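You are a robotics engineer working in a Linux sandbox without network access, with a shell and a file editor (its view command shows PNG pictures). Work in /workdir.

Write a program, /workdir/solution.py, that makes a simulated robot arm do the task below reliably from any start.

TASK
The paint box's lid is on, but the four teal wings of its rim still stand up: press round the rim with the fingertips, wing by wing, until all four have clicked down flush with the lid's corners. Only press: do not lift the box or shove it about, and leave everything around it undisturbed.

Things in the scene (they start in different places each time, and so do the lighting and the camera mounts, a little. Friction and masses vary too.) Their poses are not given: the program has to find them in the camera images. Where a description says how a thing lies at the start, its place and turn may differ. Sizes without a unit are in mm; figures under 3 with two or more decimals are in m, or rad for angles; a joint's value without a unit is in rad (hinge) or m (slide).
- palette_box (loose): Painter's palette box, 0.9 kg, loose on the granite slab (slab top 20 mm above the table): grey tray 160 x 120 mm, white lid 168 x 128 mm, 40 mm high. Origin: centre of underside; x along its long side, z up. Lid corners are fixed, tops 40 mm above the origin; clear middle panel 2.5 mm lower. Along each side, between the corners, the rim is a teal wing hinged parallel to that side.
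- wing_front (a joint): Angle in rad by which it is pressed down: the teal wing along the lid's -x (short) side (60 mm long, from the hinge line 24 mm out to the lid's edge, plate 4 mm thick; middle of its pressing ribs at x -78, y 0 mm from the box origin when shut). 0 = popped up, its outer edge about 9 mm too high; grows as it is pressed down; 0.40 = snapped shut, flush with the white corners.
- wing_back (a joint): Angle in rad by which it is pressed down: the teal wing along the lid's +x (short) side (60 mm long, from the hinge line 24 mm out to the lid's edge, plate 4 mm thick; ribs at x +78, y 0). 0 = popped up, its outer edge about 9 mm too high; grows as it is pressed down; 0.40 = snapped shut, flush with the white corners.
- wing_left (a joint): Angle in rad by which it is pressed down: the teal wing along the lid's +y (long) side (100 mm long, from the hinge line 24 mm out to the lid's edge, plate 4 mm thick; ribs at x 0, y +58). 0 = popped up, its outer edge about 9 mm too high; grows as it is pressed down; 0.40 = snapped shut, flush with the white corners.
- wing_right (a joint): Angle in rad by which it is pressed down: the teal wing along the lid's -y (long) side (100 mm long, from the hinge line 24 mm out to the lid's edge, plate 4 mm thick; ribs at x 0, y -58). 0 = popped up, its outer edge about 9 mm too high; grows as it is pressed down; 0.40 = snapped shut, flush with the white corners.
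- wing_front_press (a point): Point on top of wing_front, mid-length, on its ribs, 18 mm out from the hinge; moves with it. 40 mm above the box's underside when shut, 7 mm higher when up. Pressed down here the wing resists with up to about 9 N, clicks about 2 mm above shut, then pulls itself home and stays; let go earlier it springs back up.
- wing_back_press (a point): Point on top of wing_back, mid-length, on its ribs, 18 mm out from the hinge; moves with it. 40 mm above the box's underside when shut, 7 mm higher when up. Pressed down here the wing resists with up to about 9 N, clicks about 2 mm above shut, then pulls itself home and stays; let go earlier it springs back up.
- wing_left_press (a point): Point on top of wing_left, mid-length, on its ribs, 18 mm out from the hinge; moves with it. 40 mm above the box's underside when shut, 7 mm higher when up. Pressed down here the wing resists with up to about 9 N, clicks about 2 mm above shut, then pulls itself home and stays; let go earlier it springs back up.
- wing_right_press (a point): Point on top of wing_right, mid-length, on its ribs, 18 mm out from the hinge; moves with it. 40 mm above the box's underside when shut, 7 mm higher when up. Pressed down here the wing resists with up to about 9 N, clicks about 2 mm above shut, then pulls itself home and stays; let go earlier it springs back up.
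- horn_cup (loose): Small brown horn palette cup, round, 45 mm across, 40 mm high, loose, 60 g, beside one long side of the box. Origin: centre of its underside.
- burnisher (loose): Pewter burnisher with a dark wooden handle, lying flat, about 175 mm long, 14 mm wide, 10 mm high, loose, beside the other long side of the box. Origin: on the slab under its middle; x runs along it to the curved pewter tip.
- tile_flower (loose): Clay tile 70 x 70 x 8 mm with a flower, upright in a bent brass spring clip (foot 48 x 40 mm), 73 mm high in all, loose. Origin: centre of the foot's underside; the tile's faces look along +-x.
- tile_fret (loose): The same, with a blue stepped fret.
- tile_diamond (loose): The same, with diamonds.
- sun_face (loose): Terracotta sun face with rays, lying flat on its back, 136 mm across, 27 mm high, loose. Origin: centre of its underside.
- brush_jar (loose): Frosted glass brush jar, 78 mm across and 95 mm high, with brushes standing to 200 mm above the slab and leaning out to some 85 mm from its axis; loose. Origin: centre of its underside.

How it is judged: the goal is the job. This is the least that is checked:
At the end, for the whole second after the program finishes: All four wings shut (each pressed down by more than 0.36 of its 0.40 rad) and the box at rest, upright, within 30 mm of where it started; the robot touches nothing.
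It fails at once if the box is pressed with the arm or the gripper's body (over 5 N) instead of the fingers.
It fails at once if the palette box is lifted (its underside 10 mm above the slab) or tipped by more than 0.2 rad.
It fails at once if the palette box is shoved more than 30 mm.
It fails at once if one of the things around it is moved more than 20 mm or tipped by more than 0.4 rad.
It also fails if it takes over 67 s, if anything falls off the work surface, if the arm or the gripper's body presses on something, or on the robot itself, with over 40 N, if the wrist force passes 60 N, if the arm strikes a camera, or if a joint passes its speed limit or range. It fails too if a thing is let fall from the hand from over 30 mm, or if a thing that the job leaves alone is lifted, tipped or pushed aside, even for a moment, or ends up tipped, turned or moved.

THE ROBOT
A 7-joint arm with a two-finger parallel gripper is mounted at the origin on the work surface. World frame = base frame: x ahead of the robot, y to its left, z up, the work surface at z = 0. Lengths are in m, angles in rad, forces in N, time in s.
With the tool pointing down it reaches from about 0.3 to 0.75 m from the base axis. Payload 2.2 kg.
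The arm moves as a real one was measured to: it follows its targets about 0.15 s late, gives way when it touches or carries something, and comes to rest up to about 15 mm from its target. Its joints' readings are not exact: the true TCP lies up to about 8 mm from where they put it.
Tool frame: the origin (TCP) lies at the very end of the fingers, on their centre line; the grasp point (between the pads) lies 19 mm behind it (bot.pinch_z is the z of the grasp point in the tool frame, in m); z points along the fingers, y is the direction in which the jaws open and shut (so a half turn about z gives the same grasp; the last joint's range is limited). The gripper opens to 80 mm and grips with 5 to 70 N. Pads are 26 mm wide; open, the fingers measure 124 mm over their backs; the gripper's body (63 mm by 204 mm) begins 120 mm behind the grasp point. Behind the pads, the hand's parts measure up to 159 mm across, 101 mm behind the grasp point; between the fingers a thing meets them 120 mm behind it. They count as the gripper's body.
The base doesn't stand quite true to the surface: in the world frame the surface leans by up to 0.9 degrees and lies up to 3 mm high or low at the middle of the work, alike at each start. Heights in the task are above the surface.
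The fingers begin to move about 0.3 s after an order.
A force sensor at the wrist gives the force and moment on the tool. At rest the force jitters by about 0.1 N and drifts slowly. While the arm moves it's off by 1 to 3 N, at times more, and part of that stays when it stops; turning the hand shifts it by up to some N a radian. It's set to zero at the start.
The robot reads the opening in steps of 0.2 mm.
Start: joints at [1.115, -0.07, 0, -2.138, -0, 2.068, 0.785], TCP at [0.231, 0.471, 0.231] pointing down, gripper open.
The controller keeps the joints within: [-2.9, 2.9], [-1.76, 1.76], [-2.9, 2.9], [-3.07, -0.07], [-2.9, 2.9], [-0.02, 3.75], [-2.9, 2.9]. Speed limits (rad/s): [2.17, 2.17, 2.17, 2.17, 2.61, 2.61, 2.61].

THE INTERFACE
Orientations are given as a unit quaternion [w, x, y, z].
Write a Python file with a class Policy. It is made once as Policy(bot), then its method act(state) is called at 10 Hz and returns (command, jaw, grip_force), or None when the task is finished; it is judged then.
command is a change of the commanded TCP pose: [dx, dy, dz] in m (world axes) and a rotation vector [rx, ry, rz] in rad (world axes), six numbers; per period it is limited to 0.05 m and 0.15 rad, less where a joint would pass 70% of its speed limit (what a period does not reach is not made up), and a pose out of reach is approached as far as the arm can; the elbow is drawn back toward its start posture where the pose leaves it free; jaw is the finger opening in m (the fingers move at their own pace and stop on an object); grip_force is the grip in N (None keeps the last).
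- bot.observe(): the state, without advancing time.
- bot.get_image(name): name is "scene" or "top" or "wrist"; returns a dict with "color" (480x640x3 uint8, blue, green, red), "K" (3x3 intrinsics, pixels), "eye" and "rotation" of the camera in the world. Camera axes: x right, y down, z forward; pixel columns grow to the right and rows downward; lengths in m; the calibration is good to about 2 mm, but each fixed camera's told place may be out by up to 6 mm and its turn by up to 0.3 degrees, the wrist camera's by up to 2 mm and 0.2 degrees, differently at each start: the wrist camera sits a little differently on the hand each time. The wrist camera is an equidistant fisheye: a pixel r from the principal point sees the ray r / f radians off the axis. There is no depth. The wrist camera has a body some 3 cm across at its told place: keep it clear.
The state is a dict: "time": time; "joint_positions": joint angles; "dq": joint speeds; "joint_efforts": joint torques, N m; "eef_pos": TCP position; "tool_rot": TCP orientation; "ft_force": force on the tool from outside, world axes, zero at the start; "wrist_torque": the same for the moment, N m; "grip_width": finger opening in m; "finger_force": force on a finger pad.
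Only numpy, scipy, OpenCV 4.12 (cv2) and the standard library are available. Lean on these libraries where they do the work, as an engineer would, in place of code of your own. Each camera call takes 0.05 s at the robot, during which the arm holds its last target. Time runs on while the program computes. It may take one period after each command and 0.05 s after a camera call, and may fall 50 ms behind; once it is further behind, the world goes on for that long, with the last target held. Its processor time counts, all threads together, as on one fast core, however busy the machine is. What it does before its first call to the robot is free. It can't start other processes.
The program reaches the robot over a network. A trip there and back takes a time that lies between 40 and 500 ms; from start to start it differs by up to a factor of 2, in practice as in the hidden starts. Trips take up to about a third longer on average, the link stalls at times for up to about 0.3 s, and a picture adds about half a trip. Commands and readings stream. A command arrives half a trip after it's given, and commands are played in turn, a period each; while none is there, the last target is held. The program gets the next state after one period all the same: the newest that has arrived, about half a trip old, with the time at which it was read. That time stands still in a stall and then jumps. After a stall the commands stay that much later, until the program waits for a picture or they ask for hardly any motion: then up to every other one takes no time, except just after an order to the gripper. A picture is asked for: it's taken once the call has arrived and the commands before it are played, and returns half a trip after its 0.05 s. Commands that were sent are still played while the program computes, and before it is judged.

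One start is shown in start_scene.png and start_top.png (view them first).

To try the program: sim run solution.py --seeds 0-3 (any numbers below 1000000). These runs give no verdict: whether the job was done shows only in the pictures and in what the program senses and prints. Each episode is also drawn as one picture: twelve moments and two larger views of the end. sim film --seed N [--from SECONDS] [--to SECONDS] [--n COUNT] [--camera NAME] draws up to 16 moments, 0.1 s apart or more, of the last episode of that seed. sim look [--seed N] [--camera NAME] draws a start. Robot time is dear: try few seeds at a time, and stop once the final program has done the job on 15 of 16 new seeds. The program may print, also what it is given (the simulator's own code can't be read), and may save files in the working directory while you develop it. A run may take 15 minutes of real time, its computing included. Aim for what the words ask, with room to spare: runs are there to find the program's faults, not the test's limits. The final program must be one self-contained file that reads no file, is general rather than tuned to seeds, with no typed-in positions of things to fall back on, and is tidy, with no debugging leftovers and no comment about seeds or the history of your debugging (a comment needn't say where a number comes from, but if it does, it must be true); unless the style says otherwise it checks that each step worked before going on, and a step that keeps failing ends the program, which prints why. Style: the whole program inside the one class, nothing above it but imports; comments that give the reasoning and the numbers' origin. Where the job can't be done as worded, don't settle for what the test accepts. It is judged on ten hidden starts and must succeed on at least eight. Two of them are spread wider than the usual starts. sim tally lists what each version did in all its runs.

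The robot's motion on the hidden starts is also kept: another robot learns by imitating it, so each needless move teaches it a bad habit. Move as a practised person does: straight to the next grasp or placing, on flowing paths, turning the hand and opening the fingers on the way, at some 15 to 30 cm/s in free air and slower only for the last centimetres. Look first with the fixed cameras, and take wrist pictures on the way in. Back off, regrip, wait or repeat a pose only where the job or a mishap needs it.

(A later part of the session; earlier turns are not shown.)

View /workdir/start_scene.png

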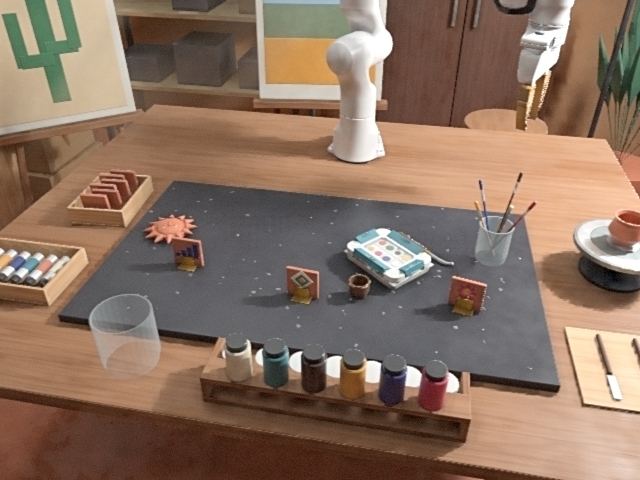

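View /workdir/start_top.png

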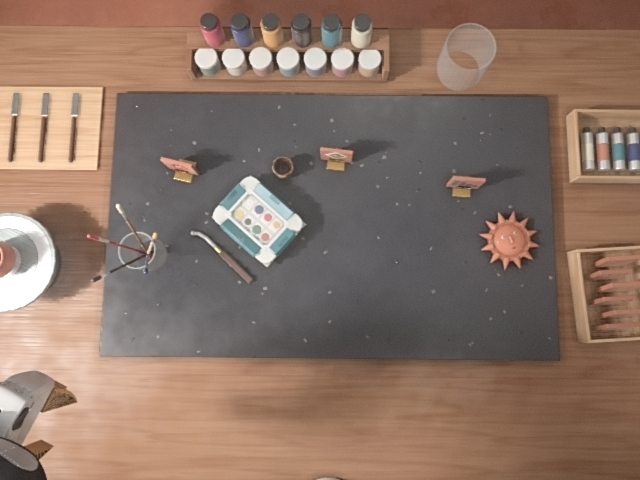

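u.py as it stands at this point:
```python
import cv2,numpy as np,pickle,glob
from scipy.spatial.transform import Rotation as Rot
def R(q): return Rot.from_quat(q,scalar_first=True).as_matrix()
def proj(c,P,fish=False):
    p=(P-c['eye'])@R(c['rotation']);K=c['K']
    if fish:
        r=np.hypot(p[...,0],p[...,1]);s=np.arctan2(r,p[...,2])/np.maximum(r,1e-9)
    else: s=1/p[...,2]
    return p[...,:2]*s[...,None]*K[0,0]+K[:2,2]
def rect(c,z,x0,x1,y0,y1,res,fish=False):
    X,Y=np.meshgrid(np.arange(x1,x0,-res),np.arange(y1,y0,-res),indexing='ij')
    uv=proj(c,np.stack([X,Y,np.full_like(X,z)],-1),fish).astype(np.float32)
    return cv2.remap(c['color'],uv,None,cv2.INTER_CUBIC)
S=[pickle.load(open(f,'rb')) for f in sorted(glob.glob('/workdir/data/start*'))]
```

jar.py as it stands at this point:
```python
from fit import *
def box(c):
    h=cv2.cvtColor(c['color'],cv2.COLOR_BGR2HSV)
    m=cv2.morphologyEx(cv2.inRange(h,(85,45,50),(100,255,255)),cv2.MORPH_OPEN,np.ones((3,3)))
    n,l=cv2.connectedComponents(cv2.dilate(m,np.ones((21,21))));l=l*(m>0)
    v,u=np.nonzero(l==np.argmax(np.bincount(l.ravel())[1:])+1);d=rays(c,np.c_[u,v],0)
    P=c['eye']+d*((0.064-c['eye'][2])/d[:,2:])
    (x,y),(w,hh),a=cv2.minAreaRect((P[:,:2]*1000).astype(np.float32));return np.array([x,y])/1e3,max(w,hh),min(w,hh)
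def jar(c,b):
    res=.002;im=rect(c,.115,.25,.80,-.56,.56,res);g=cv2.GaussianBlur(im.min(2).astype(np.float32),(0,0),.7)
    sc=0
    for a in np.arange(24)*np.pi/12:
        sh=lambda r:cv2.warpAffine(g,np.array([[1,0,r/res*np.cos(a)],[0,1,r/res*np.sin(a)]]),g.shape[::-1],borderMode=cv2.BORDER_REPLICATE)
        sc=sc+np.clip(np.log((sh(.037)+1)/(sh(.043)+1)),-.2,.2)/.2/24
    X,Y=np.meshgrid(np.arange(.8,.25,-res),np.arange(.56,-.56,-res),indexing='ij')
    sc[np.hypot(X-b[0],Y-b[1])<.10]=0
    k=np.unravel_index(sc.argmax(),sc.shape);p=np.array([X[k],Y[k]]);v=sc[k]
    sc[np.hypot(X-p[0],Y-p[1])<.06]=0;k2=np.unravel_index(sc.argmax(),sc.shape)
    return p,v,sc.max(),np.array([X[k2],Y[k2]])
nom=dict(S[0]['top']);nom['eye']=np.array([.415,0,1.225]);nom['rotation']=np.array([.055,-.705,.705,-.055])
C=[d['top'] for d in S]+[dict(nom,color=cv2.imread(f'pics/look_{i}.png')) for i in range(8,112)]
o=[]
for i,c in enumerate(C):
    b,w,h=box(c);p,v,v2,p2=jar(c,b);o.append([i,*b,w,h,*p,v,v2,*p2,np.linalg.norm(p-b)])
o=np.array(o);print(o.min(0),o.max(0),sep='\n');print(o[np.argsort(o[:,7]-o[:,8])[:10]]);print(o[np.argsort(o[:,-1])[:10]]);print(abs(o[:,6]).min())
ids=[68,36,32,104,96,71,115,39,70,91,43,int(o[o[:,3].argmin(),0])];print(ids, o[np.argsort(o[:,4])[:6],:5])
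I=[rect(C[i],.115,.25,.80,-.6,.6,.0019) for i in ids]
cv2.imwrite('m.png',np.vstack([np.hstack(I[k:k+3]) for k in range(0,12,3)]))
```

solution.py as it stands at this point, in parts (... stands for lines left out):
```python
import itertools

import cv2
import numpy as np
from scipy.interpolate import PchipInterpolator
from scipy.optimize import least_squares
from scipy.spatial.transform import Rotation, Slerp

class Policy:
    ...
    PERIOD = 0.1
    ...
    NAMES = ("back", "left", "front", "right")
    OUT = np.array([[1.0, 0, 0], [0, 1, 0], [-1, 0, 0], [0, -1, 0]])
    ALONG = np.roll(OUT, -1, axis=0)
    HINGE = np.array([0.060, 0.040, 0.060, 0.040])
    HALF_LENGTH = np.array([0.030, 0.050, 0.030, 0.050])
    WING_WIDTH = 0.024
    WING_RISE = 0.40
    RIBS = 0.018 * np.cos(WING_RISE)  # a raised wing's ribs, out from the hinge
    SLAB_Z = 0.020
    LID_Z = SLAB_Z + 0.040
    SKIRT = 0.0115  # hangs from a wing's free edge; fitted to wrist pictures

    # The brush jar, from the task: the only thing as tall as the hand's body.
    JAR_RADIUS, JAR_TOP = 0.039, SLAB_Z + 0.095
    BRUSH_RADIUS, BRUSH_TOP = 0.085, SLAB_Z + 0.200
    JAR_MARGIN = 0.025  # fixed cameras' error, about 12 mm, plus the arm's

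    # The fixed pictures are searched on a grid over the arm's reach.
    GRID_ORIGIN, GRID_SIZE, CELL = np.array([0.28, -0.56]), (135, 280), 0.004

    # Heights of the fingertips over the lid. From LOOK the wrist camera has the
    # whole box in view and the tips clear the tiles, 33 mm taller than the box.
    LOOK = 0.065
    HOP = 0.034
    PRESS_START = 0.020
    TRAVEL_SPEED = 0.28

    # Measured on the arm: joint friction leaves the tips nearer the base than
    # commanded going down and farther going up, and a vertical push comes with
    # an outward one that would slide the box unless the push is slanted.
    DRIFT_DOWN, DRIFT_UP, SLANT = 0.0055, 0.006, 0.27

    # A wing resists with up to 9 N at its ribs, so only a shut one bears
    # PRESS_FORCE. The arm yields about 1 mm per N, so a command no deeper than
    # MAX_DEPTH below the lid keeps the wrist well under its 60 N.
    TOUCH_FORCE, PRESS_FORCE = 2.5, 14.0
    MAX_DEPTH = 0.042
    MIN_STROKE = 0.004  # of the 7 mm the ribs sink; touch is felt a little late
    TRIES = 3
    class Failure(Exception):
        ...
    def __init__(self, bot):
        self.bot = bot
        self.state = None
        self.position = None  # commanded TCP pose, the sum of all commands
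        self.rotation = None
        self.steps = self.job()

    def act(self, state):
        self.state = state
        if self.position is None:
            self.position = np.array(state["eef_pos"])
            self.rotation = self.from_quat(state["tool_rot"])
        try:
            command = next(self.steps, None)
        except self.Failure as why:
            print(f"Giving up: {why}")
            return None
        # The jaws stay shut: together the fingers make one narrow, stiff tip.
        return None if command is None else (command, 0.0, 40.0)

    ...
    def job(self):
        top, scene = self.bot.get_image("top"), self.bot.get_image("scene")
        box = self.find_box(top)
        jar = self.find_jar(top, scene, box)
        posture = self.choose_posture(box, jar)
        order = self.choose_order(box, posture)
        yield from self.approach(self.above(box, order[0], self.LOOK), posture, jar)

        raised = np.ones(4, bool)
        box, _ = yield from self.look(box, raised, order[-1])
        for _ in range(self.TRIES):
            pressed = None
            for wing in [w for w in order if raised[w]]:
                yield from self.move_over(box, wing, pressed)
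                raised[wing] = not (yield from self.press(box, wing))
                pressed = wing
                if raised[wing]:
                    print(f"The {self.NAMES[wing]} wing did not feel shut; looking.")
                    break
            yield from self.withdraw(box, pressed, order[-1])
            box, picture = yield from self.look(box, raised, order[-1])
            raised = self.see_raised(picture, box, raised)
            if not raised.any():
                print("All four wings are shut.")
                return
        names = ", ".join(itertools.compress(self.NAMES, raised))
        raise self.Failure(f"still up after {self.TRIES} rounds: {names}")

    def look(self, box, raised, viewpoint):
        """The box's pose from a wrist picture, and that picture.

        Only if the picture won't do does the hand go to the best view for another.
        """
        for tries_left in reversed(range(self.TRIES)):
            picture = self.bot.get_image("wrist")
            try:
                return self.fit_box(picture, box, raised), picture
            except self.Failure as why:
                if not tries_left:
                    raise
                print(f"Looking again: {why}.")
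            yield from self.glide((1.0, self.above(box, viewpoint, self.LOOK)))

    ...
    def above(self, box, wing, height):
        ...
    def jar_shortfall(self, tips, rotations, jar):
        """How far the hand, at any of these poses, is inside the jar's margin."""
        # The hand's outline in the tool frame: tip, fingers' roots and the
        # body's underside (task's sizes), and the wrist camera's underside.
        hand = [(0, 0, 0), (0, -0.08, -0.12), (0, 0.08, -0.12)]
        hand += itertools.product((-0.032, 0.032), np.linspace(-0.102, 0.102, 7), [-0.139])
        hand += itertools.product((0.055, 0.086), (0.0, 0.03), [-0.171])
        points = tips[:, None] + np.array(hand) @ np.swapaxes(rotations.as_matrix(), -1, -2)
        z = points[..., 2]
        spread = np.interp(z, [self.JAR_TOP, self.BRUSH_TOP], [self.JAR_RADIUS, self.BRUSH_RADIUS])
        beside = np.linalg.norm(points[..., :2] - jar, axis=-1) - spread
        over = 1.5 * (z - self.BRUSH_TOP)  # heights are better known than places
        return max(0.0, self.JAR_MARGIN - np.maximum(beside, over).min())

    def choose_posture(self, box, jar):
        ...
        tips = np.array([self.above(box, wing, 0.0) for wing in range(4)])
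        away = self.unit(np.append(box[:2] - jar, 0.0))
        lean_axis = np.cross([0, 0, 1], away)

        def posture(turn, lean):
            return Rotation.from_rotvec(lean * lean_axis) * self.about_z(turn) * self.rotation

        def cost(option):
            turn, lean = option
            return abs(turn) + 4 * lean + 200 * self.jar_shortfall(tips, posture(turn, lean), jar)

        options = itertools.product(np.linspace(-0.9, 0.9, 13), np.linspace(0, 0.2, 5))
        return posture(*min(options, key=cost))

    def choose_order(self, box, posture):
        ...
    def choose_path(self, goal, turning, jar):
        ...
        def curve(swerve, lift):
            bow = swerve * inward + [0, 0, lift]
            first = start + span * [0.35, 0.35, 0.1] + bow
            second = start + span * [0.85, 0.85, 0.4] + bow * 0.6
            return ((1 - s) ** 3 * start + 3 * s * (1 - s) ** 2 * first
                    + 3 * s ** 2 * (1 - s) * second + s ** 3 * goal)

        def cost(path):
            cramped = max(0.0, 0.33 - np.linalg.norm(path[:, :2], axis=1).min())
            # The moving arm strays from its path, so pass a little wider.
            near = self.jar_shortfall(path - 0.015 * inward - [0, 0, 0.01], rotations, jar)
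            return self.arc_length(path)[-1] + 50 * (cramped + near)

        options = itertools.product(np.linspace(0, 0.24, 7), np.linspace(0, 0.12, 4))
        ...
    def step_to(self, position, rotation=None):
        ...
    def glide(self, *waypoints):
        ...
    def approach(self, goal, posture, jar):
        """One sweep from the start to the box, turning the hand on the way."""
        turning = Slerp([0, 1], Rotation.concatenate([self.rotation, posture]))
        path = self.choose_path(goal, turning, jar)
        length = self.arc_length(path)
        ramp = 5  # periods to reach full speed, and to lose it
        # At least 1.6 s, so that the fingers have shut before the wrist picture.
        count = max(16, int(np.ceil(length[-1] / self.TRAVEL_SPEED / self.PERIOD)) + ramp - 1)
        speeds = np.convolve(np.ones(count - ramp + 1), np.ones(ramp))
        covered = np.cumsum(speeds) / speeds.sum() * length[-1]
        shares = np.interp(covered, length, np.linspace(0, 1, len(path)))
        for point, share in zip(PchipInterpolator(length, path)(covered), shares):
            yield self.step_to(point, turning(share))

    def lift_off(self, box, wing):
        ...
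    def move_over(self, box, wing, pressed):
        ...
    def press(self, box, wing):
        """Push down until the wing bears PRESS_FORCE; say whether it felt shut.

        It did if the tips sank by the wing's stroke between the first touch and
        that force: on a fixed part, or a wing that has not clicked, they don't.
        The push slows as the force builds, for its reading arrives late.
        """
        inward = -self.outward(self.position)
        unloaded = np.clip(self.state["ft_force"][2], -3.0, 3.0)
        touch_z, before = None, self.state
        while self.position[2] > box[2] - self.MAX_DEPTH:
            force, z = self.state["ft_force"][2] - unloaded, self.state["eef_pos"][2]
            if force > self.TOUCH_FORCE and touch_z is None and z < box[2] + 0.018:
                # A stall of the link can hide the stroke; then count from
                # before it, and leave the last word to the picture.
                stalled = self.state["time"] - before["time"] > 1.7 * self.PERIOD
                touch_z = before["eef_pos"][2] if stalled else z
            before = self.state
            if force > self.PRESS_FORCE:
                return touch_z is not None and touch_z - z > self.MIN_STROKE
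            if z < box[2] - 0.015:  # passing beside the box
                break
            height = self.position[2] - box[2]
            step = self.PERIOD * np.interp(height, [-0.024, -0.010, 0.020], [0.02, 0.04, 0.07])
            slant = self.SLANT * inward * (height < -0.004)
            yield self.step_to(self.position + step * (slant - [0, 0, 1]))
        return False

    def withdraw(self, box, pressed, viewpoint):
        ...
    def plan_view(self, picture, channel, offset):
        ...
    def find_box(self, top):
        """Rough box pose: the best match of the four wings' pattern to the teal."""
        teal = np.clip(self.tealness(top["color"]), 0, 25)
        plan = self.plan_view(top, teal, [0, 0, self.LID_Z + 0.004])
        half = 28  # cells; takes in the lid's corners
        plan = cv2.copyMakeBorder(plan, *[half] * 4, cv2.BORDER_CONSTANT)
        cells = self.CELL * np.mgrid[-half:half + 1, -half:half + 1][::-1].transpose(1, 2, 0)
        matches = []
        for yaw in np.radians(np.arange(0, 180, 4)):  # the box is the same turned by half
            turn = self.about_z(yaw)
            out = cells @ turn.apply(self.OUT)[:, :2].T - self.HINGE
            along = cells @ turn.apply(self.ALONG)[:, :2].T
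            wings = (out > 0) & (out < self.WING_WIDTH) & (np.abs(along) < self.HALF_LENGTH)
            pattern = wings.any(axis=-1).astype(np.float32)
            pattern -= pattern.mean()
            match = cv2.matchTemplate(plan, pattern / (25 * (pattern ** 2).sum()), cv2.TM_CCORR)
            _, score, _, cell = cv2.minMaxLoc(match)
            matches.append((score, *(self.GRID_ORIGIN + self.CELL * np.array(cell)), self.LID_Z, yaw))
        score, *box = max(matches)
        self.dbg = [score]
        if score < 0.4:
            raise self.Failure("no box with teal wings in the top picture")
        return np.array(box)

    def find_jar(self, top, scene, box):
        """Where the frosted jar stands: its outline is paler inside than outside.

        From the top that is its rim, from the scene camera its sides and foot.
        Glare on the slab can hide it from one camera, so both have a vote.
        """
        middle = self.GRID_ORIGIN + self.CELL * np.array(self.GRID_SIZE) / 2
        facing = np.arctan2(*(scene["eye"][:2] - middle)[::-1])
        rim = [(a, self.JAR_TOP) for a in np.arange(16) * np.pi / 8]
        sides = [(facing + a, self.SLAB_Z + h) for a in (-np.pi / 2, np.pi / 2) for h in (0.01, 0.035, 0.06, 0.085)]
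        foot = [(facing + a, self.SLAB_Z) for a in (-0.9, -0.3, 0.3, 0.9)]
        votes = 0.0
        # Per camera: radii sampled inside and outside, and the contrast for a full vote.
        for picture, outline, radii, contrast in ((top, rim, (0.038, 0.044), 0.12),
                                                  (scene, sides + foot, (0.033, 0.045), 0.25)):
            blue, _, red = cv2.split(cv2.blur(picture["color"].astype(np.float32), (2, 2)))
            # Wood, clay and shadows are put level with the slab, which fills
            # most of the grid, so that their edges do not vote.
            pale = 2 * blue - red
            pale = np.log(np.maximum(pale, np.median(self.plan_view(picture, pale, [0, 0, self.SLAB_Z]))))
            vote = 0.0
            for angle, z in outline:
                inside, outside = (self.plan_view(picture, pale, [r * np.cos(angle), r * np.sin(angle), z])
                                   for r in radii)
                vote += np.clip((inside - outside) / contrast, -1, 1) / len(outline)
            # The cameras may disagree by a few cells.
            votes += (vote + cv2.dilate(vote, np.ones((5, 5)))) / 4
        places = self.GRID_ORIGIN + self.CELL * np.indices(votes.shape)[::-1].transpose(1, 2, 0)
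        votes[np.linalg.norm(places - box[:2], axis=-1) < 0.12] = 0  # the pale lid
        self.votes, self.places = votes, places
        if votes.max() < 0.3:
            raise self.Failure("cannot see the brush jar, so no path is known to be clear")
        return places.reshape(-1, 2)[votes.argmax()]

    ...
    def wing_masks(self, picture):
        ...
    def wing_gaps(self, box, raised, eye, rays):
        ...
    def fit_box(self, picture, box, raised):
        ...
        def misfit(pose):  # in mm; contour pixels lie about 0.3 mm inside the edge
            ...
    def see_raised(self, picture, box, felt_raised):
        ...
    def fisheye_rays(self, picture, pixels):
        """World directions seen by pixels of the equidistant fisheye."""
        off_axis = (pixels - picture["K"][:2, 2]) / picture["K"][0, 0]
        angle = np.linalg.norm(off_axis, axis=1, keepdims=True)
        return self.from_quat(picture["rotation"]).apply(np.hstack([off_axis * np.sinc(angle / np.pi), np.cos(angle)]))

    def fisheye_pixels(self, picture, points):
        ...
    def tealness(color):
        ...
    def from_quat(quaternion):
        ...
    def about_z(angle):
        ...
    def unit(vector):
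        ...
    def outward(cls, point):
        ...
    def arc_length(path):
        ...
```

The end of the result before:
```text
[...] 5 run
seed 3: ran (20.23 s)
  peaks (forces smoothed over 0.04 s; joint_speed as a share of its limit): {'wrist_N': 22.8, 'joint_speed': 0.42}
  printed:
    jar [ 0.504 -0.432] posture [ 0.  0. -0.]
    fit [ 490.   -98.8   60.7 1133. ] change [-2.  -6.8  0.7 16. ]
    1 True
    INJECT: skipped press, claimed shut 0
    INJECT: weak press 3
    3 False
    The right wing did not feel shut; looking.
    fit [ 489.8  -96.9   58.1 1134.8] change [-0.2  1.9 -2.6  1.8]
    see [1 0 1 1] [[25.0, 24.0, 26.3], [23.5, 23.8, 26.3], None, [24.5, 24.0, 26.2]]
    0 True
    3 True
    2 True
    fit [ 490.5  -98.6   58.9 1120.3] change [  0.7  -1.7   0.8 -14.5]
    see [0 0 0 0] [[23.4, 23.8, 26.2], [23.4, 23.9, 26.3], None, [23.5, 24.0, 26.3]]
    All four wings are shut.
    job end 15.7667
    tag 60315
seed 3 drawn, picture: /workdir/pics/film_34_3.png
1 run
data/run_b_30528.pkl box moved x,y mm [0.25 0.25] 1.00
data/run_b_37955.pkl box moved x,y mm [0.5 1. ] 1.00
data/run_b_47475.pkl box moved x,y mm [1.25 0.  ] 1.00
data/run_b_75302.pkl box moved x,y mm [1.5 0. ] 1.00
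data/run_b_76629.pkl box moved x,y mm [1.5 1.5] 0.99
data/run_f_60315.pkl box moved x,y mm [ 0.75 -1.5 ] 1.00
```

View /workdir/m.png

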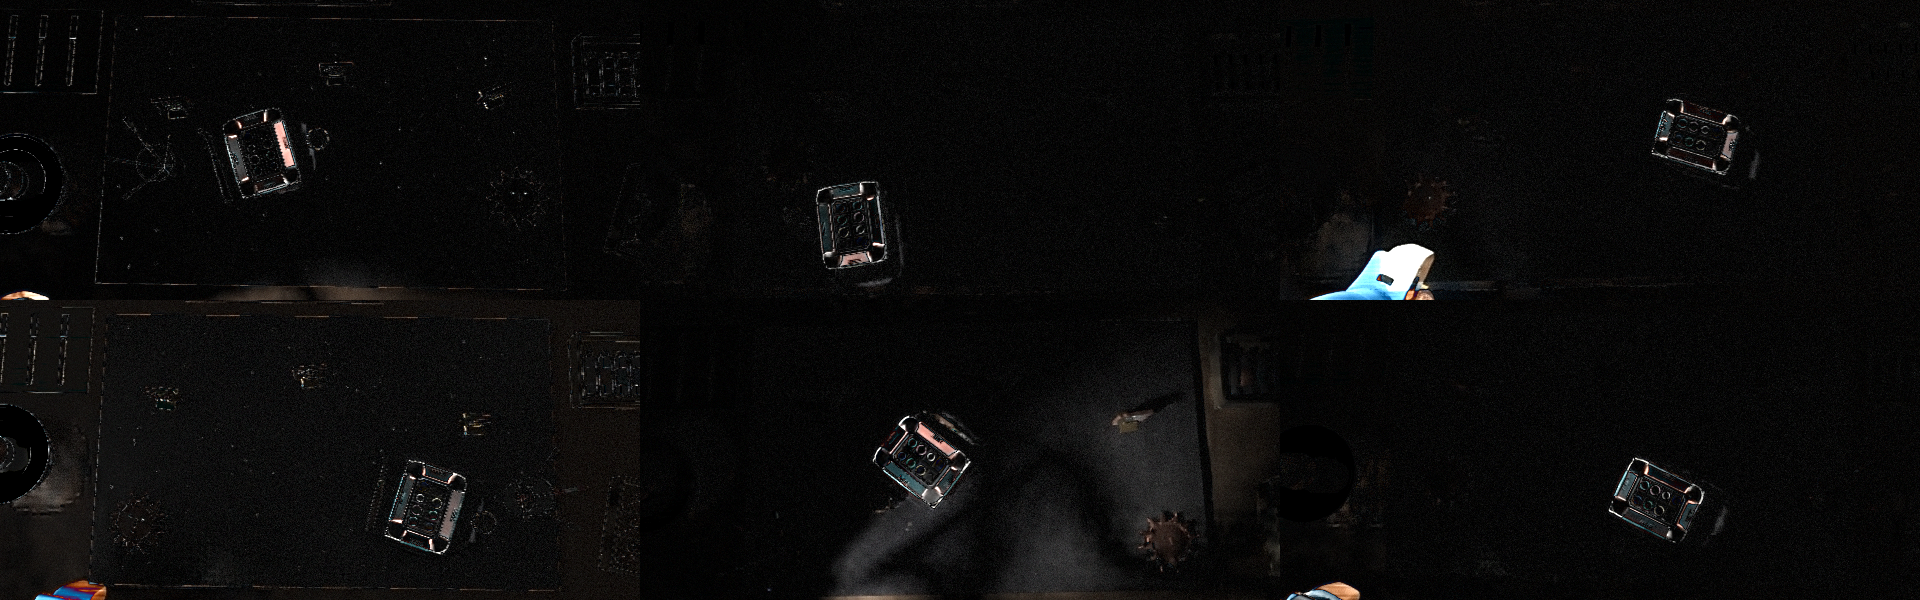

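```bash
cd /workdir; cat > reg.py <<'E'
from u import *
import sys
from solution import Policy
np.set_printoptions(precision=1,suppress=True,linewidth=200)
p=Policy(None);A=[];B=[];Z=[]
for f in sorted(glob.glob(sys.argv[1])):
    L,I,E,F=pickle.load(open(f,'rb'));prev=None
    for k0,k1,w,b,ok in E:
        T=[l[0] for l in L[k0-1:k1]];t=next(x for x in T if x['ft_force'][2]>2.5 and x['eef_pos'][2]<b[2]+.018)
        a=p.above(b,w,0);o=p.outward(a);M=np.array([o,np.cross([0,0,1],o)]);e=M@(t['eef_pos']-a)*1e3
        Z.append((t['eef_pos'][2]-T[-1]['eef_pos'][2])*1e3)
        if prev is None: B.append(e)
        else: A.append(np.r_[M@(a-prev)*1e3,e])
        prev=a
A=np.array(A);B=np.array(B);X=np.c_[A[:,:2]/100,np.ones(len(A))];c=np.linalg.lstsq(X,A[:,2:],rcond=None)[0]
print(c,A[:,2:].std(0),(A[:,2:]-X@c).std(0));print('first',B.mean(0),B.std(0));print('stroke',np.sort(Z))
E
python3 reg.py 'data/run_[ab]*'
```

```text
[[ 0.2 -1.1]
 [-0.3  1.1]
 [-0.6  1.3]] [1.1 2. ] [1.1 1.8]
first [-1.4 -1.4] [1.5 1.2]
stroke [ 5.8  7.   7.   7.1  7.1  7.4  7.4  7.5  7.7  7.8  7.8  7.8  7.9  8.   8.1  8.2  8.3  8.3  8.3  8.4  8.4  8.5  8.5  8.5  8.5  8.6  8.7  8.8  9.1  9.3  9.6 10. ]
```

```bash
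cd /workdir; python3 - <<'E'
import re
s=open('solution.py').read()
def rep(a,b):
    global s
    assert s.count(a)==1,a
    s=s.replace(a,b)
s=re.sub(r'\n +self\.(dbg|cov|votes)\b.*','',s)
rep("import itertools\n","import collections\nimport itertools\n")
rep("""    RIBS = 0.018 * np.cos(WING_RISE)  # a raised wing's ribs, out from the hinge
""","""    # Out from the hinge, on the ribs: a raised wing ends at 22 mm, and nearer
    # the hinge than 10 mm it takes over 16 N, so aim between the two.
    AIM = 0.0155
""")
rep("self.RIBS","self.AIM")
rep("""From LOOK the wrist camera has the
    # whole box in view and the tips clear the tiles, 33 mm taller than the box.""","""From LOOK the wrist camera sees most
    # of the box and the tips clear the tiles, 33 mm taller than it. HOP clears a
    # raised wing's 9 mm even when the arm sags.""")
rep("0.0055, 0.006, 0.27","0.006, 0.006, 0.27")
rep("""        self.rotation = None
        self.steps""","""        self.rotation = None
        self.idle_forces = collections.deque([0.0], maxlen=20)  # the sensor's wandering zero
        self.steps""")
rep("""        try:
            command = next""","""        if abs(state["ft_force"][2] - np.median(self.idle_forces)) < self.TOUCH_FORCE:
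            self.idle_forces.append(state["ft_force"][2])
        try:
            command = next""")
rep("""np.clip(self.state["ft_force"][2], -3.0, 3.0)""","np.median(self.idle_forces)")
rep("""        top, scene = self.bot.get_image("top"), self.bot.get_image("scene")
        box = self.find_box(top)
        jar = self.find_jar(top, scene, box)
""","""        box, jar = self.survey()
""")
rep("""    def look(self, box""",'''    def survey(self):
        """The box's rough pose and the jar's place, from the fixed cameras."""
        for tries_left in reversed(range(self.TRIES)):
            top, scene = self.bot.get_image("top"), self.bot.get_image("scene")
            try:
                box = self.find_box(top)
                return box, self.find_jar(top, scene, box)
            except self.Failure:
                if not tries_left:
                    raise

    def look(self, box''')
rep("""        ramp = 5  # periods to reach full speed, and to lose it
        # At least 1.6 s, so that the fingers have shut before the wrist picture.
        count = max(16, int(np.ceil(length[-1] / self.TRAVEL_SPEED / self.PERIOD)) + ramp - 1)
        speeds = np.convolve(np.ones(count - ramp + 1), np.ones(ramp))
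""","""        # Ease in and out, so that the lagging arm is slow for the wrist picture;
        # take at least 1.6 s, so that the fingers have shut by then.
        cruise = max(10, int(np.ceil(length[-1] / self.TRAVEL_SPEED / self.PERIOD)))
        speeds = np.convolve(np.ones(cruise), [1, 2, 3, 3, 3, 2, 1])
""")
rep("""        # The hand's outline in the tool frame: tip, fingers' roots and the
        # body's underside (task's sizes), and the wrist camera's underside.""","""        # The hand's outline in the tool frame: tip, fingers' roots and the
        # body's underside (task's sizes), then the underside of the wrist
        # camera, a 3 cm body at its told place (0.071, 0.015, -0.186).""")
rep("""        def cost(option):
            turn, lean = option
""","""        def cost(option):  # clearance first; leaning costs more, as it tilts the tips
            turn, lean = option
""")
rep("""        def cost(path):
            cramped""","""        def cost(path):  # the reach begins about 0.3 m from the base
            cramped""")
rep("""        if score < 0.4:""","""        if score < 0.4:  # 1 is a perfect match; real boxes scored over 0.7""")
rep("""        if votes.max() < 0.3:""","""        if votes.max() < 0.3:  # 1 is a perfect outline; real jars scored over 0.5""")
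rep('''        return self.from_quat(picture["rotation"]).apply(np.hstack([off_axis * np.sinc(angle / np.pi), np.cos(angle)]))''','''        rays = np.hstack([off_axis * np.sinc(angle / np.pi), np.cos(angle)])
        return self.from_quat(picture["rotation"]).apply(rays)''')
open('solution.py','w').write(s)
E
cat > off3.py <<'E'
from u import *
from solution import Policy
p=Policy(None);nom=dict(S[0]['top']);nom['eye']=np.array([.415,0,1.225]);nom['rotation']=np.array([.055,-.705,.705,-.055])
I=[]
for i in range(8,112):
    c=dict(nom,color=cv2.imread(f'pics/look_{i}.png'));b=p.find_box(c)
    X,Y=np.meshgrid(np.arange(-.1,.1,.0015),np.arange(-.08,.08,.0015));P=np.stack([X,Y,0*X],-1)@Rot.from_rotvec([0,0,b[3]]).as_matrix().T+b[:3]
    I.append(cv2.remap(c['color'],proj(c,P).astype(np.float32),None,cv2.INTER_LINEAR))
cv2.imwrite('m2.png',np.vstack([np.hstack(I[k:k+13]) for k in range(0,104,13)]))
E
python3 off3.py; grep -n "dbg\|cov\b\|votes," solution.py; sim run solution.py --seeds 1000-1007
```

View /workdir/m2.png

```text
seed 1000: ran (14.02 s)
  peaks (forces smoothed over 0.04 s; joint_speed as a share of its limit): {'wrist_N': 23.88, 'joint_speed': 0.35}
  printed:
    All four wings are shut.
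seed 1001: ran (14.12 s)
  peaks (forces smoothed over 0.04 s; joint_speed as a share of its limit): {'wrist_N': 22.66, 'joint_speed': 0.39}
  printed:
    All four wings are shut.
seed 1002: ran (13.77 s, 0.09 s of it while the program computed)
  peaks (forces smoothed over 0.04 s; joint_speed as a share of its limit): {'wrist_N': 22.5, 'joint_speed': 0.36}
  printed:
    All four wings are shut.
seed 1003: ran (13.7 s)
  peaks (forces smoothed over 0.04 s; joint_speed as a share of its limit): {'wrist_N': 23.85, 'joint_speed': 0.36}
  printed:
    All four wings are shut.
seed 1004: ran (13.23 s)
  peaks (forces smoothed over 0.04 s; joint_speed as a share of its limit): {'wrist_N': 20.5, 'joint_speed': 0.31}
  printed:
    All four wings are shut.
seed 1005: ran (13.34 s)
  peaks (forces smoothed over 0.04 s; joint_speed as a share of its limit): {'wrist_N': 24.57, 'joint_speed': 0.29}
  printed:
    All four wings are shut.
seed 1006: ran (12.76 s)
  peaks (forces smoothed over 0.04 s; joint_speed as a share of its limit): {'wrist_N': 20.22, 'joint_speed': 0.38}
  printed:
    All four wings are shut.
seed 1007: ran (12.98 s, 0.05 s of it while the program computed)
  peaks (forces smoothed over 0.04 s; joint_speed as a share of its limit): {'wrist_N': 21.08, 'joint_speed': 0.36}
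  printed:
    All four wings are shut.
seed 1000 drawn, picture: /workdir/pics/film_42_1000.png
seed 1001 drawn, picture: /workdir/pics/film_42_1001.png
seed 1002 drawn, picture: /workdir/pics/film_42_1002.png
seed 1003 drawn, picture: /workdir/pics/film_42_1003.png
seed 1004 drawn, picture: /workdir/pics/film_42_1004.png
seed 1005 drawn, picture: /workdir/pics/film_42_1005.png
seed 1006 drawn, picture: /workdir/pics/film_42_1006.png
seed 1007 drawn, picture: /workdir/pics/film_42_1007.png
8 run
```

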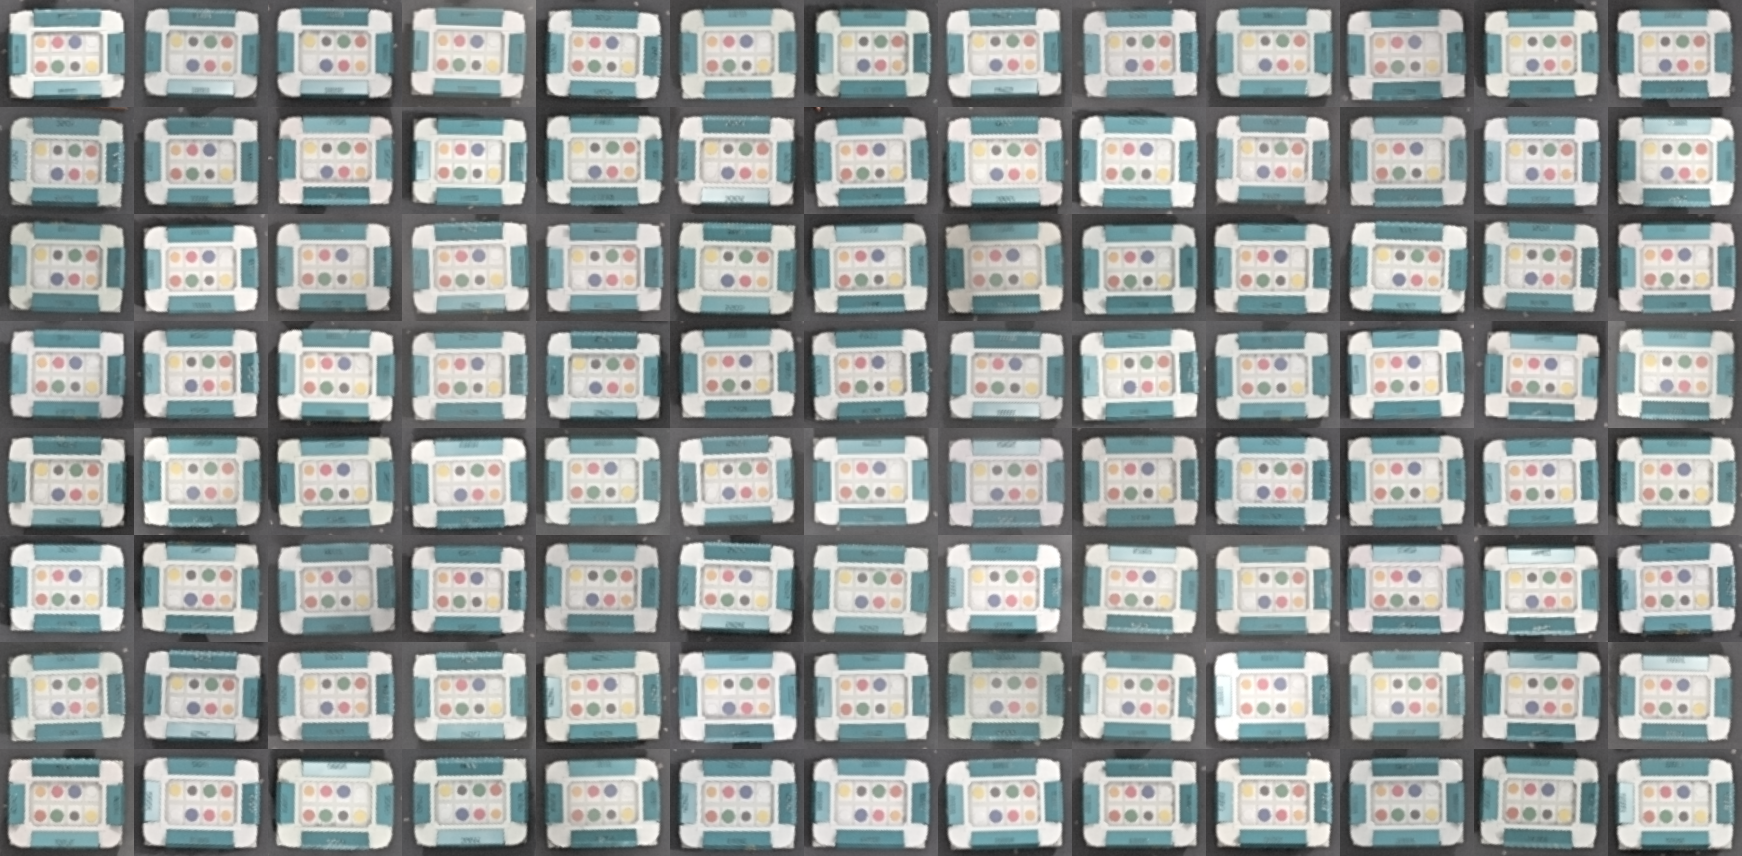

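```bash
cd /workdir; sim run solution.py --seeds 1008-1015,71,102 | grep -v drawn; for s in $(seq 1000 1015) 71 102; do sim film --seed $s --camera top --n 2 | cut -d' ' -f2; done > tops.txt; python3 - <<'E'
import cv2,glob,numpy as np
seeds=list(range(1000,1016))+[71,102];W=[];D=[]
for s,t in zip(seeds,open('tops.txt').read().split()):
    m=cv2.imread(sorted(glob.glob(f'pics/film_*_{s}.png'))[-1]);w=cv2.resize(m[675+70:675+290,160:420],None,fx=1.25,fy=1.25,interpolation=cv2.INTER_CUBIC);cv2.putText(w,str(s),(3,16),0,.6,(0,255,0),2);W.append(w)
    m=cv2.imread(t);D.append(cv2.resize(np.clip(cv2.absdiff(m[:,:600],m[:,600:]).astype(int)*3,0,255).astype(np.uint8)[90:370,40:580],None,fx=.85,fy=.85,interpolation=cv2.INTER_AREA))
cv2.imwrite('m.png',np.vstack([np.hstack(W[k:k+6]) for k in range(0,18,6)]));D+=[D[0]*0]*2
cv2.imwrite('m2.png',np.vstack([np.hstack(D[k:k+4]) for k in range(0,20,4)]))
E
```

View /workdir/m.png

View /workdir/m2.png

```text
seed 1008: ran (13.53 s, 0.06 s of it while the program computed)
  peaks (forces smoothed over 0.04 s; joint_speed as a share of its limit): {'wrist_N': 19.72, 'joint_speed': 0.31}
  printed:
    All four wings are shut.
seed 1009: ran (13.67 s)
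  peaks (forces smoothed over 0.04 s; joint_speed as a share of its limit): {'wrist_N': 24.07, 'joint_speed': 0.37}
  printed:
    All four wings are shut.
seed 1010: ran (13.18 s)
  peaks (forces smoothed over 0.04 s; joint_speed as a share of its limit): {'wrist_N': 22.82, 'joint_speed': 0.31}
  printed:
    All four wings are shut.
seed 1011: ran (13.89 s)
  peaks (forces smoothed over 0.04 s; joint_speed as a share of its limit): {'wrist_N': 22.41, 'joint_speed': 0.35}
  printed:
    All four wings are shut.
seed 1012: ran (13.66 s)
  peaks (forces smoothed over 0.04 s; joint_speed as a share of its limit): {'wrist_N': 21.62, 'joint_speed': 0.34}
  printed:
    All four wings are shut.
seed 1013: ran (14.23 s)
  peaks (forces smoothed over 0.04 s; joint_speed as a share of its limit): {'wrist_N': 25.11, 'joint_speed': 0.35}
  printed:
    All four wings are shut.
seed 1014: ran (13.33 s)
  peaks (forces smoothed over 0.04 s; joint_speed as a share of its limit): {'wrist_N': 23.22, 'joint_speed': 0.33}
  printed:
    All four wings are shut.
seed 1015: ran (13.9 s, 0.05 s of it while the program computed)
  peaks (forces smoothed over 0.04 s; joint_speed as a share of its limit): {'wrist_N': 21.63, 'joint_speed': 0.38}
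  printed:
    All four wings are shut.
seed 71: ran (13.52 s)
  peaks (forces smoothed over 0.04 s; joint_speed as a share of its limit): {'wrist_N': 22.44, 'joint_speed': 0.38}
  printed:
    All four wings are shut.
seed 102: ran (13.11 s)
  peaks (forces smoothed over 0.04 s; joint_speed as a share of its limit): {'wrist_N': 27.38, 'joint_speed': 0.3}
  printed:
    All four wings are shut.
10 run
```

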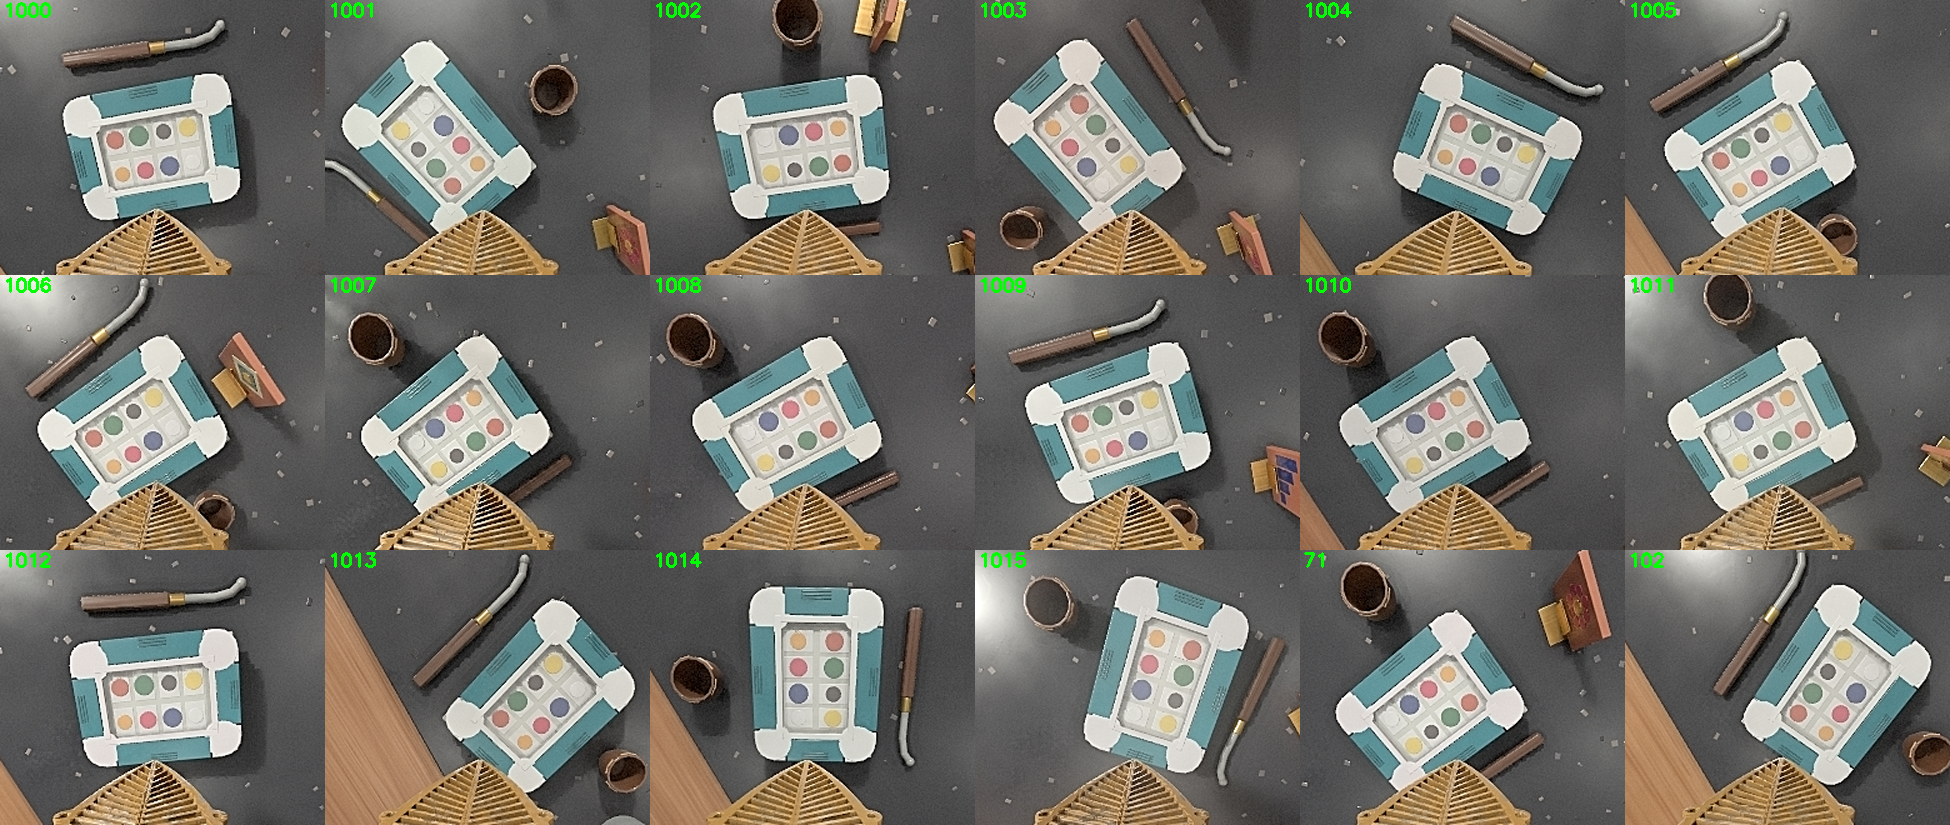

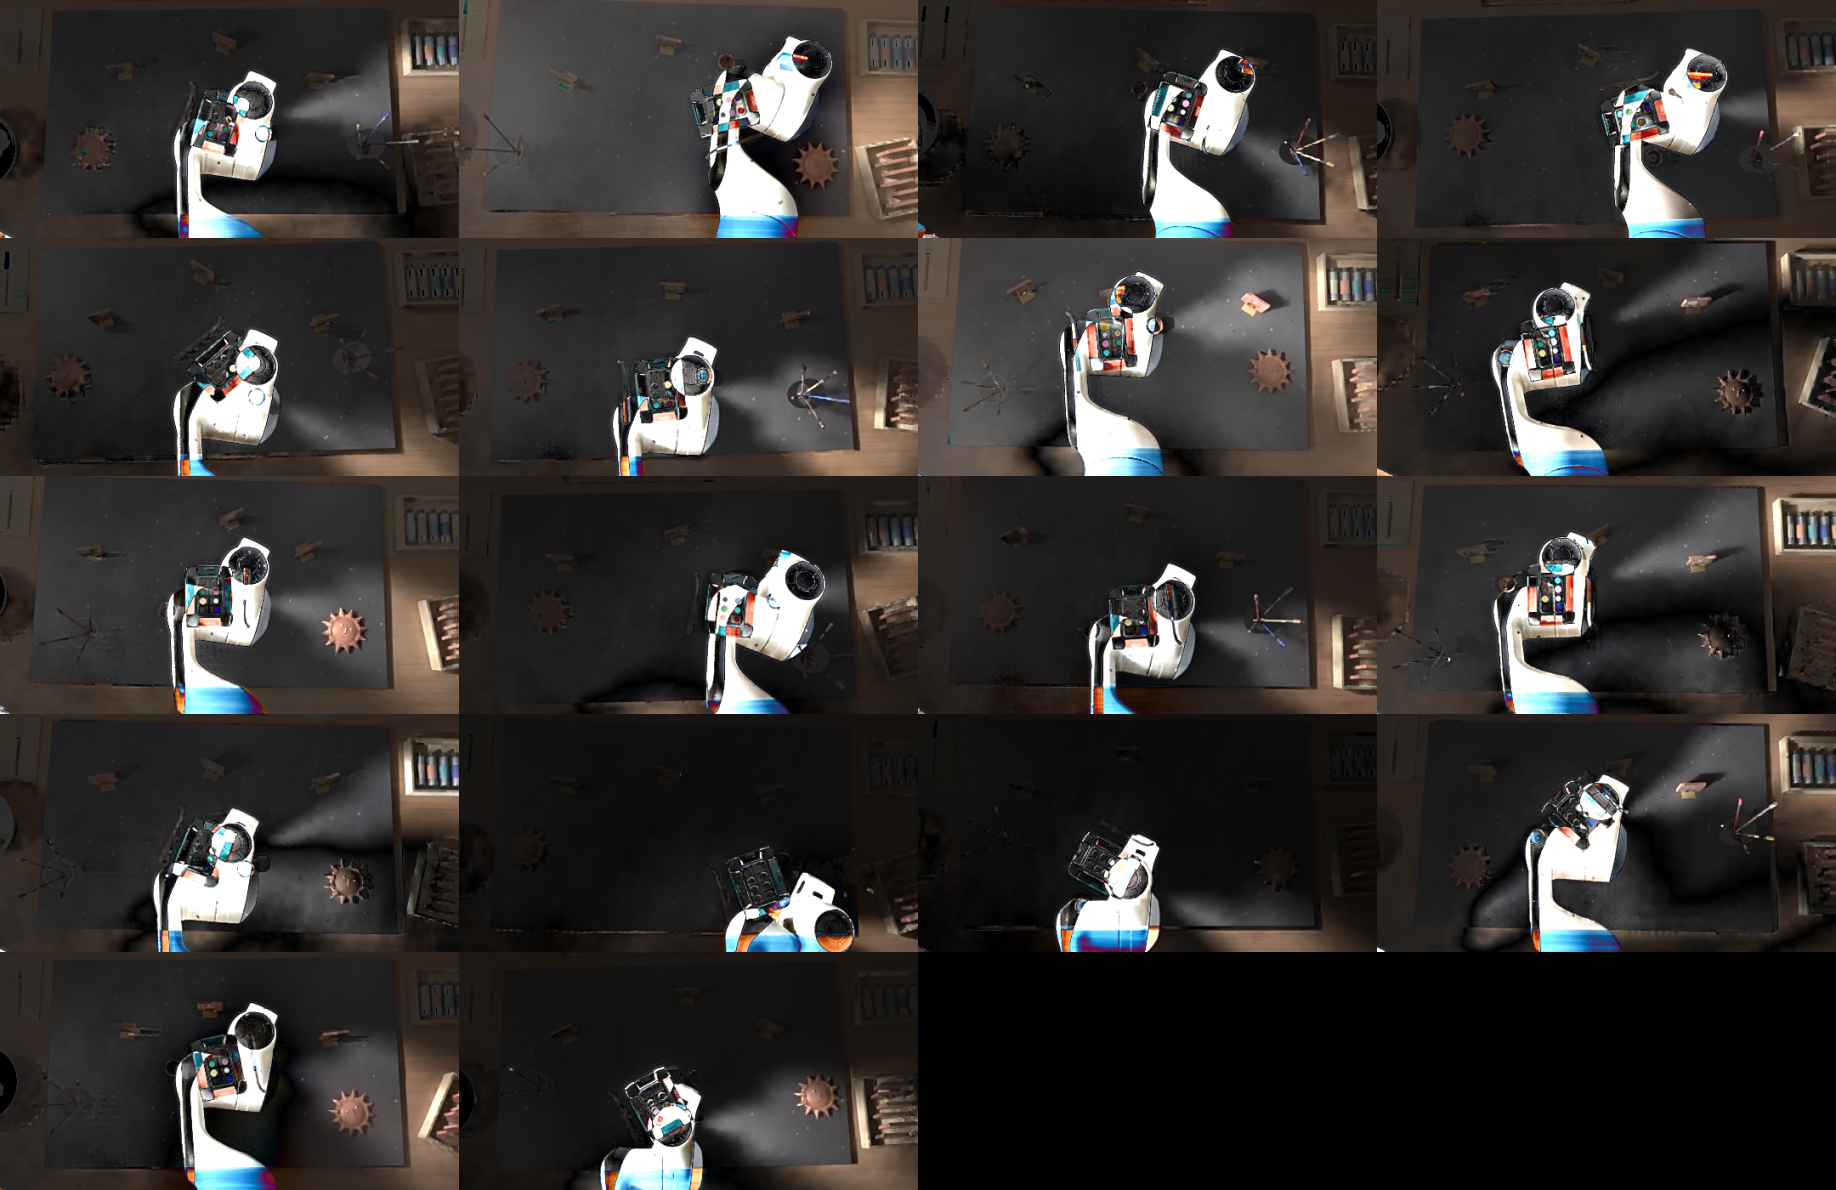

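```bash
cd /workdir; sed -n 1,150p solution.py; grep -n "seed\|open(\|pickle" solution.py; sim tally | tail -30
```

```text
import collections
import itertools

import cv2
import numpy as np
from scipy.interpolate import PchipInterpolator
from scipy.optimize import least_squares
from scipy.spatial.transform import Rotation, Slerp


class Policy:
    """Presses the four wings of the palette box shut with the closed fingertips.

    The fixed cameras find the box and the brush jar. The hand closes on its way
    to the first wing, refines the box's pose with one wrist picture, and goes
    once round the rim. Every press is checked by touch, and a last wrist
    picture on the way up checks all four by sight. Units: m, rad, N, s.
    """

    PERIOD = 0.1

    # The box, from the task. Wings are listed going round the rim; OUT points
    # from a wing's hinge to its free edge and ALONG runs along the hinge.
    NAMES = ("back", "left", "front", "right")
    OUT = np.array([[1.0, 0, 0], [0, 1, 0], [-1, 0, 0], [0, -1, 0]])
    ALONG = np.roll(OUT, -1, axis=0)
    HINGE = np.array([0.060, 0.040, 0.060, 0.040])
    HALF_LENGTH = np.array([0.030, 0.050, 0.030, 0.050])
    WING_WIDTH = 0.024
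    WING_RISE = 0.40
    # Out from the hinge, on the ribs: a raised wing ends at 22 mm, and nearer
    # the hinge than 10 mm it takes over 16 N, so aim between the two.
    AIM = 0.0155
    SLAB_Z = 0.020
    LID_Z = SLAB_Z + 0.040
    SKIRT = 0.0115  # hangs from a wing's free edge; fitted to wrist pictures

    # The brush jar, from the task: the only thing as tall as the hand's body.
    JAR_RADIUS, JAR_TOP = 0.039, SLAB_Z + 0.095
    BRUSH_RADIUS, BRUSH_TOP = 0.085, SLAB_Z + 0.200
    JAR_MARGIN = 0.025  # fixed cameras' error, about 12 mm, plus the arm's

    # The fixed pictures are searched on a grid over the arm's reach.
    GRID_ORIGIN, GRID_SIZE, CELL = np.array([0.28, -0.56]), (135, 280), 0.004

    # Heights of the fingertips over the lid. From LOOK the wrist camera sees most
    # of the box and the tips clear the tiles, 33 mm taller than it. HOP clears a
    # raised wing's 9 mm even when the arm sags.
    LOOK = 0.065
    HOP = 0.034
    PRESS_START = 0.020
    TRAVEL_SPEED = 0.28

    # Measured on the arm: joint friction leaves the tips nearer the base than
    # commanded going down and farther going up, and a vertical push comes with
    # an outward one that would slide the box unless the push is slanted.
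    DRIFT_DOWN, DRIFT_UP, SLANT = 0.006, 0.006, 0.27

    # A wing resists with up to 9 N at its ribs, so only a shut one bears
    # PRESS_FORCE. The arm yields about 1 mm per N, so a command no deeper than
    # MAX_DEPTH below the lid keeps the wrist well under its 60 N.
    TOUCH_FORCE, PRESS_FORCE = 2.5, 14.0
    MAX_DEPTH = 0.042
    MIN_STROKE = 0.004  # of the 7 mm the ribs sink; touch is felt a little late
    TRIES = 3

    class Failure(Exception):
        """A step that cannot be made to work; the text says why."""

    def __init__(self, bot):
        self.bot = bot
        self.state = None
        self.position = None  # commanded TCP pose, the sum of all commands
        self.rotation = None
        self.idle_forces = collections.deque([0.0], maxlen=20)  # the sensor's wandering zero
        self.steps = self.job()

    def act(self, state):
        self.state = state
        if self.position is None:
            self.position = np.array(state["eef_pos"])
            self.rotation = self.from_quat(state["tool_rot"])
        if abs(state["ft_force"][2] - np.median(self.idle_forces)) < self.TOUCH_FORCE:
            self.idle_forces.append(state["ft_force"][2])
        try:
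            command = next(self.steps, None)
        except self.Failure as why:
            print(f"Giving up: {why}")
            return None
        # The jaws stay shut: together the fingers make one narrow, stiff tip.
        return None if command is None else (command, 0.0, 40.0)

    # ------------------------------------------------------------------ the job

    def job(self):
        box, jar = self.survey()
        posture = self.choose_posture(box, jar)
        order = self.choose_order(box, posture)
        yield from self.approach(self.above(box, order[0], self.LOOK), posture, jar)

        raised = np.ones(4, bool)
        box, _ = yield from self.look(box, raised, order[-1])
        for _ in range(self.TRIES):
            pressed = None
            for wing in [w for w in order if raised[w]]:
                yield from self.move_over(box, wing, pressed)
                raised[wing] = not (yield from self.press(box, wing))
                pressed = wing
                if raised[wing]:
                    print(f"The {self.NAMES[wing]} wing did not feel shut; looking.")
                    break
            yield from self.withdraw(box, pressed, order[-1])
            box, picture = yield from self.look(box, raised, order[-1])
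            raised = self.see_raised(picture, box, raised)
            if not raised.any():
                print("All four wings are shut.")
                return
        names = ", ".join(itertools.compress(self.NAMES, raised))
        raise self.Failure(f"still up after {self.TRIES} rounds: {names}")

    def survey(self):
        """The box's rough pose and the jar's place, from the fixed cameras."""
        for tries_left in reversed(range(self.TRIES)):
            top, scene = self.bot.get_image("top"), self.bot.get_image("scene")
            try:
                box = self.find_box(top)
                return box, self.find_jar(top, scene, box)
            except self.Failure:
                if not tries_left:
                    raise

    def look(self, box, raised, viewpoint):
        """The box's pose from a wrist picture, and that picture.

        Only if the picture won't do does the hand go to the best view for another.
        """
        for tries_left in reversed(range(self.TRIES)):
            picture = self.bot.get_image("wrist")
            try:
                return self.fit_box(picture, box, raised), picture
            except self.Failure as why:
                if not tries_left:
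                    raise
                print(f"Looking again: {why}.")
            yield from self.glide((1.0, self.above(box, viewpoint, self.LOOK)))

    # ----------------------------------------------------------------- planning
    # A box pose is (x, y, z, yaw) of the middle of the lid's top.

    def above(self, box, wing, height):
version 1, probe0.py: 1 runs, on seeds 0; peak wrist force 0 N, highest fall 0 mm, largest shift of a thing to be left alone 0 mm
version 2, probe0.py: 11 runs, on seeds 1-11; peak wrist force 0 N, highest fall 0 mm, largest shift of a thing to be left alone 0 mm
version 3, probe1.py: 1 runs, on seeds 0; peak wrist force 26 N, highest fall 0 mm, largest shift of a thing to be left alone 6 mm
version 4, probe0.py: 12 runs, on seeds 32,36,39,43,68,70-71,85,90,96,98,105; peak wrist force 0 N, highest fall 0 mm, largest shift of a thing to be left alone 0 mm
version 5, dev.py: 3 runs, on seeds 0,22,90; peak wrist force 25 N, highest fall 0 mm, largest shift of a thing to be left alone 2 mm
version 6, dev.py: 5 runs, on seeds 5,25,37,43,105; peak wrist force 23 N, highest fall 0 mm, largest shift of a thing to be left alone 2 mm
version 7, dev.py: 1 runs, on seeds 3; peak wrist force 23 N, highest fall 0 mm, largest shift of a thing to be left alone 2 mm
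version 8, solution.py as it stands: 18 runs, on seeds 71,102,1000-1015; peak wrist force 27 N, highest fall 0 mm, largest shift of a thing to be left alone 4 mm
```

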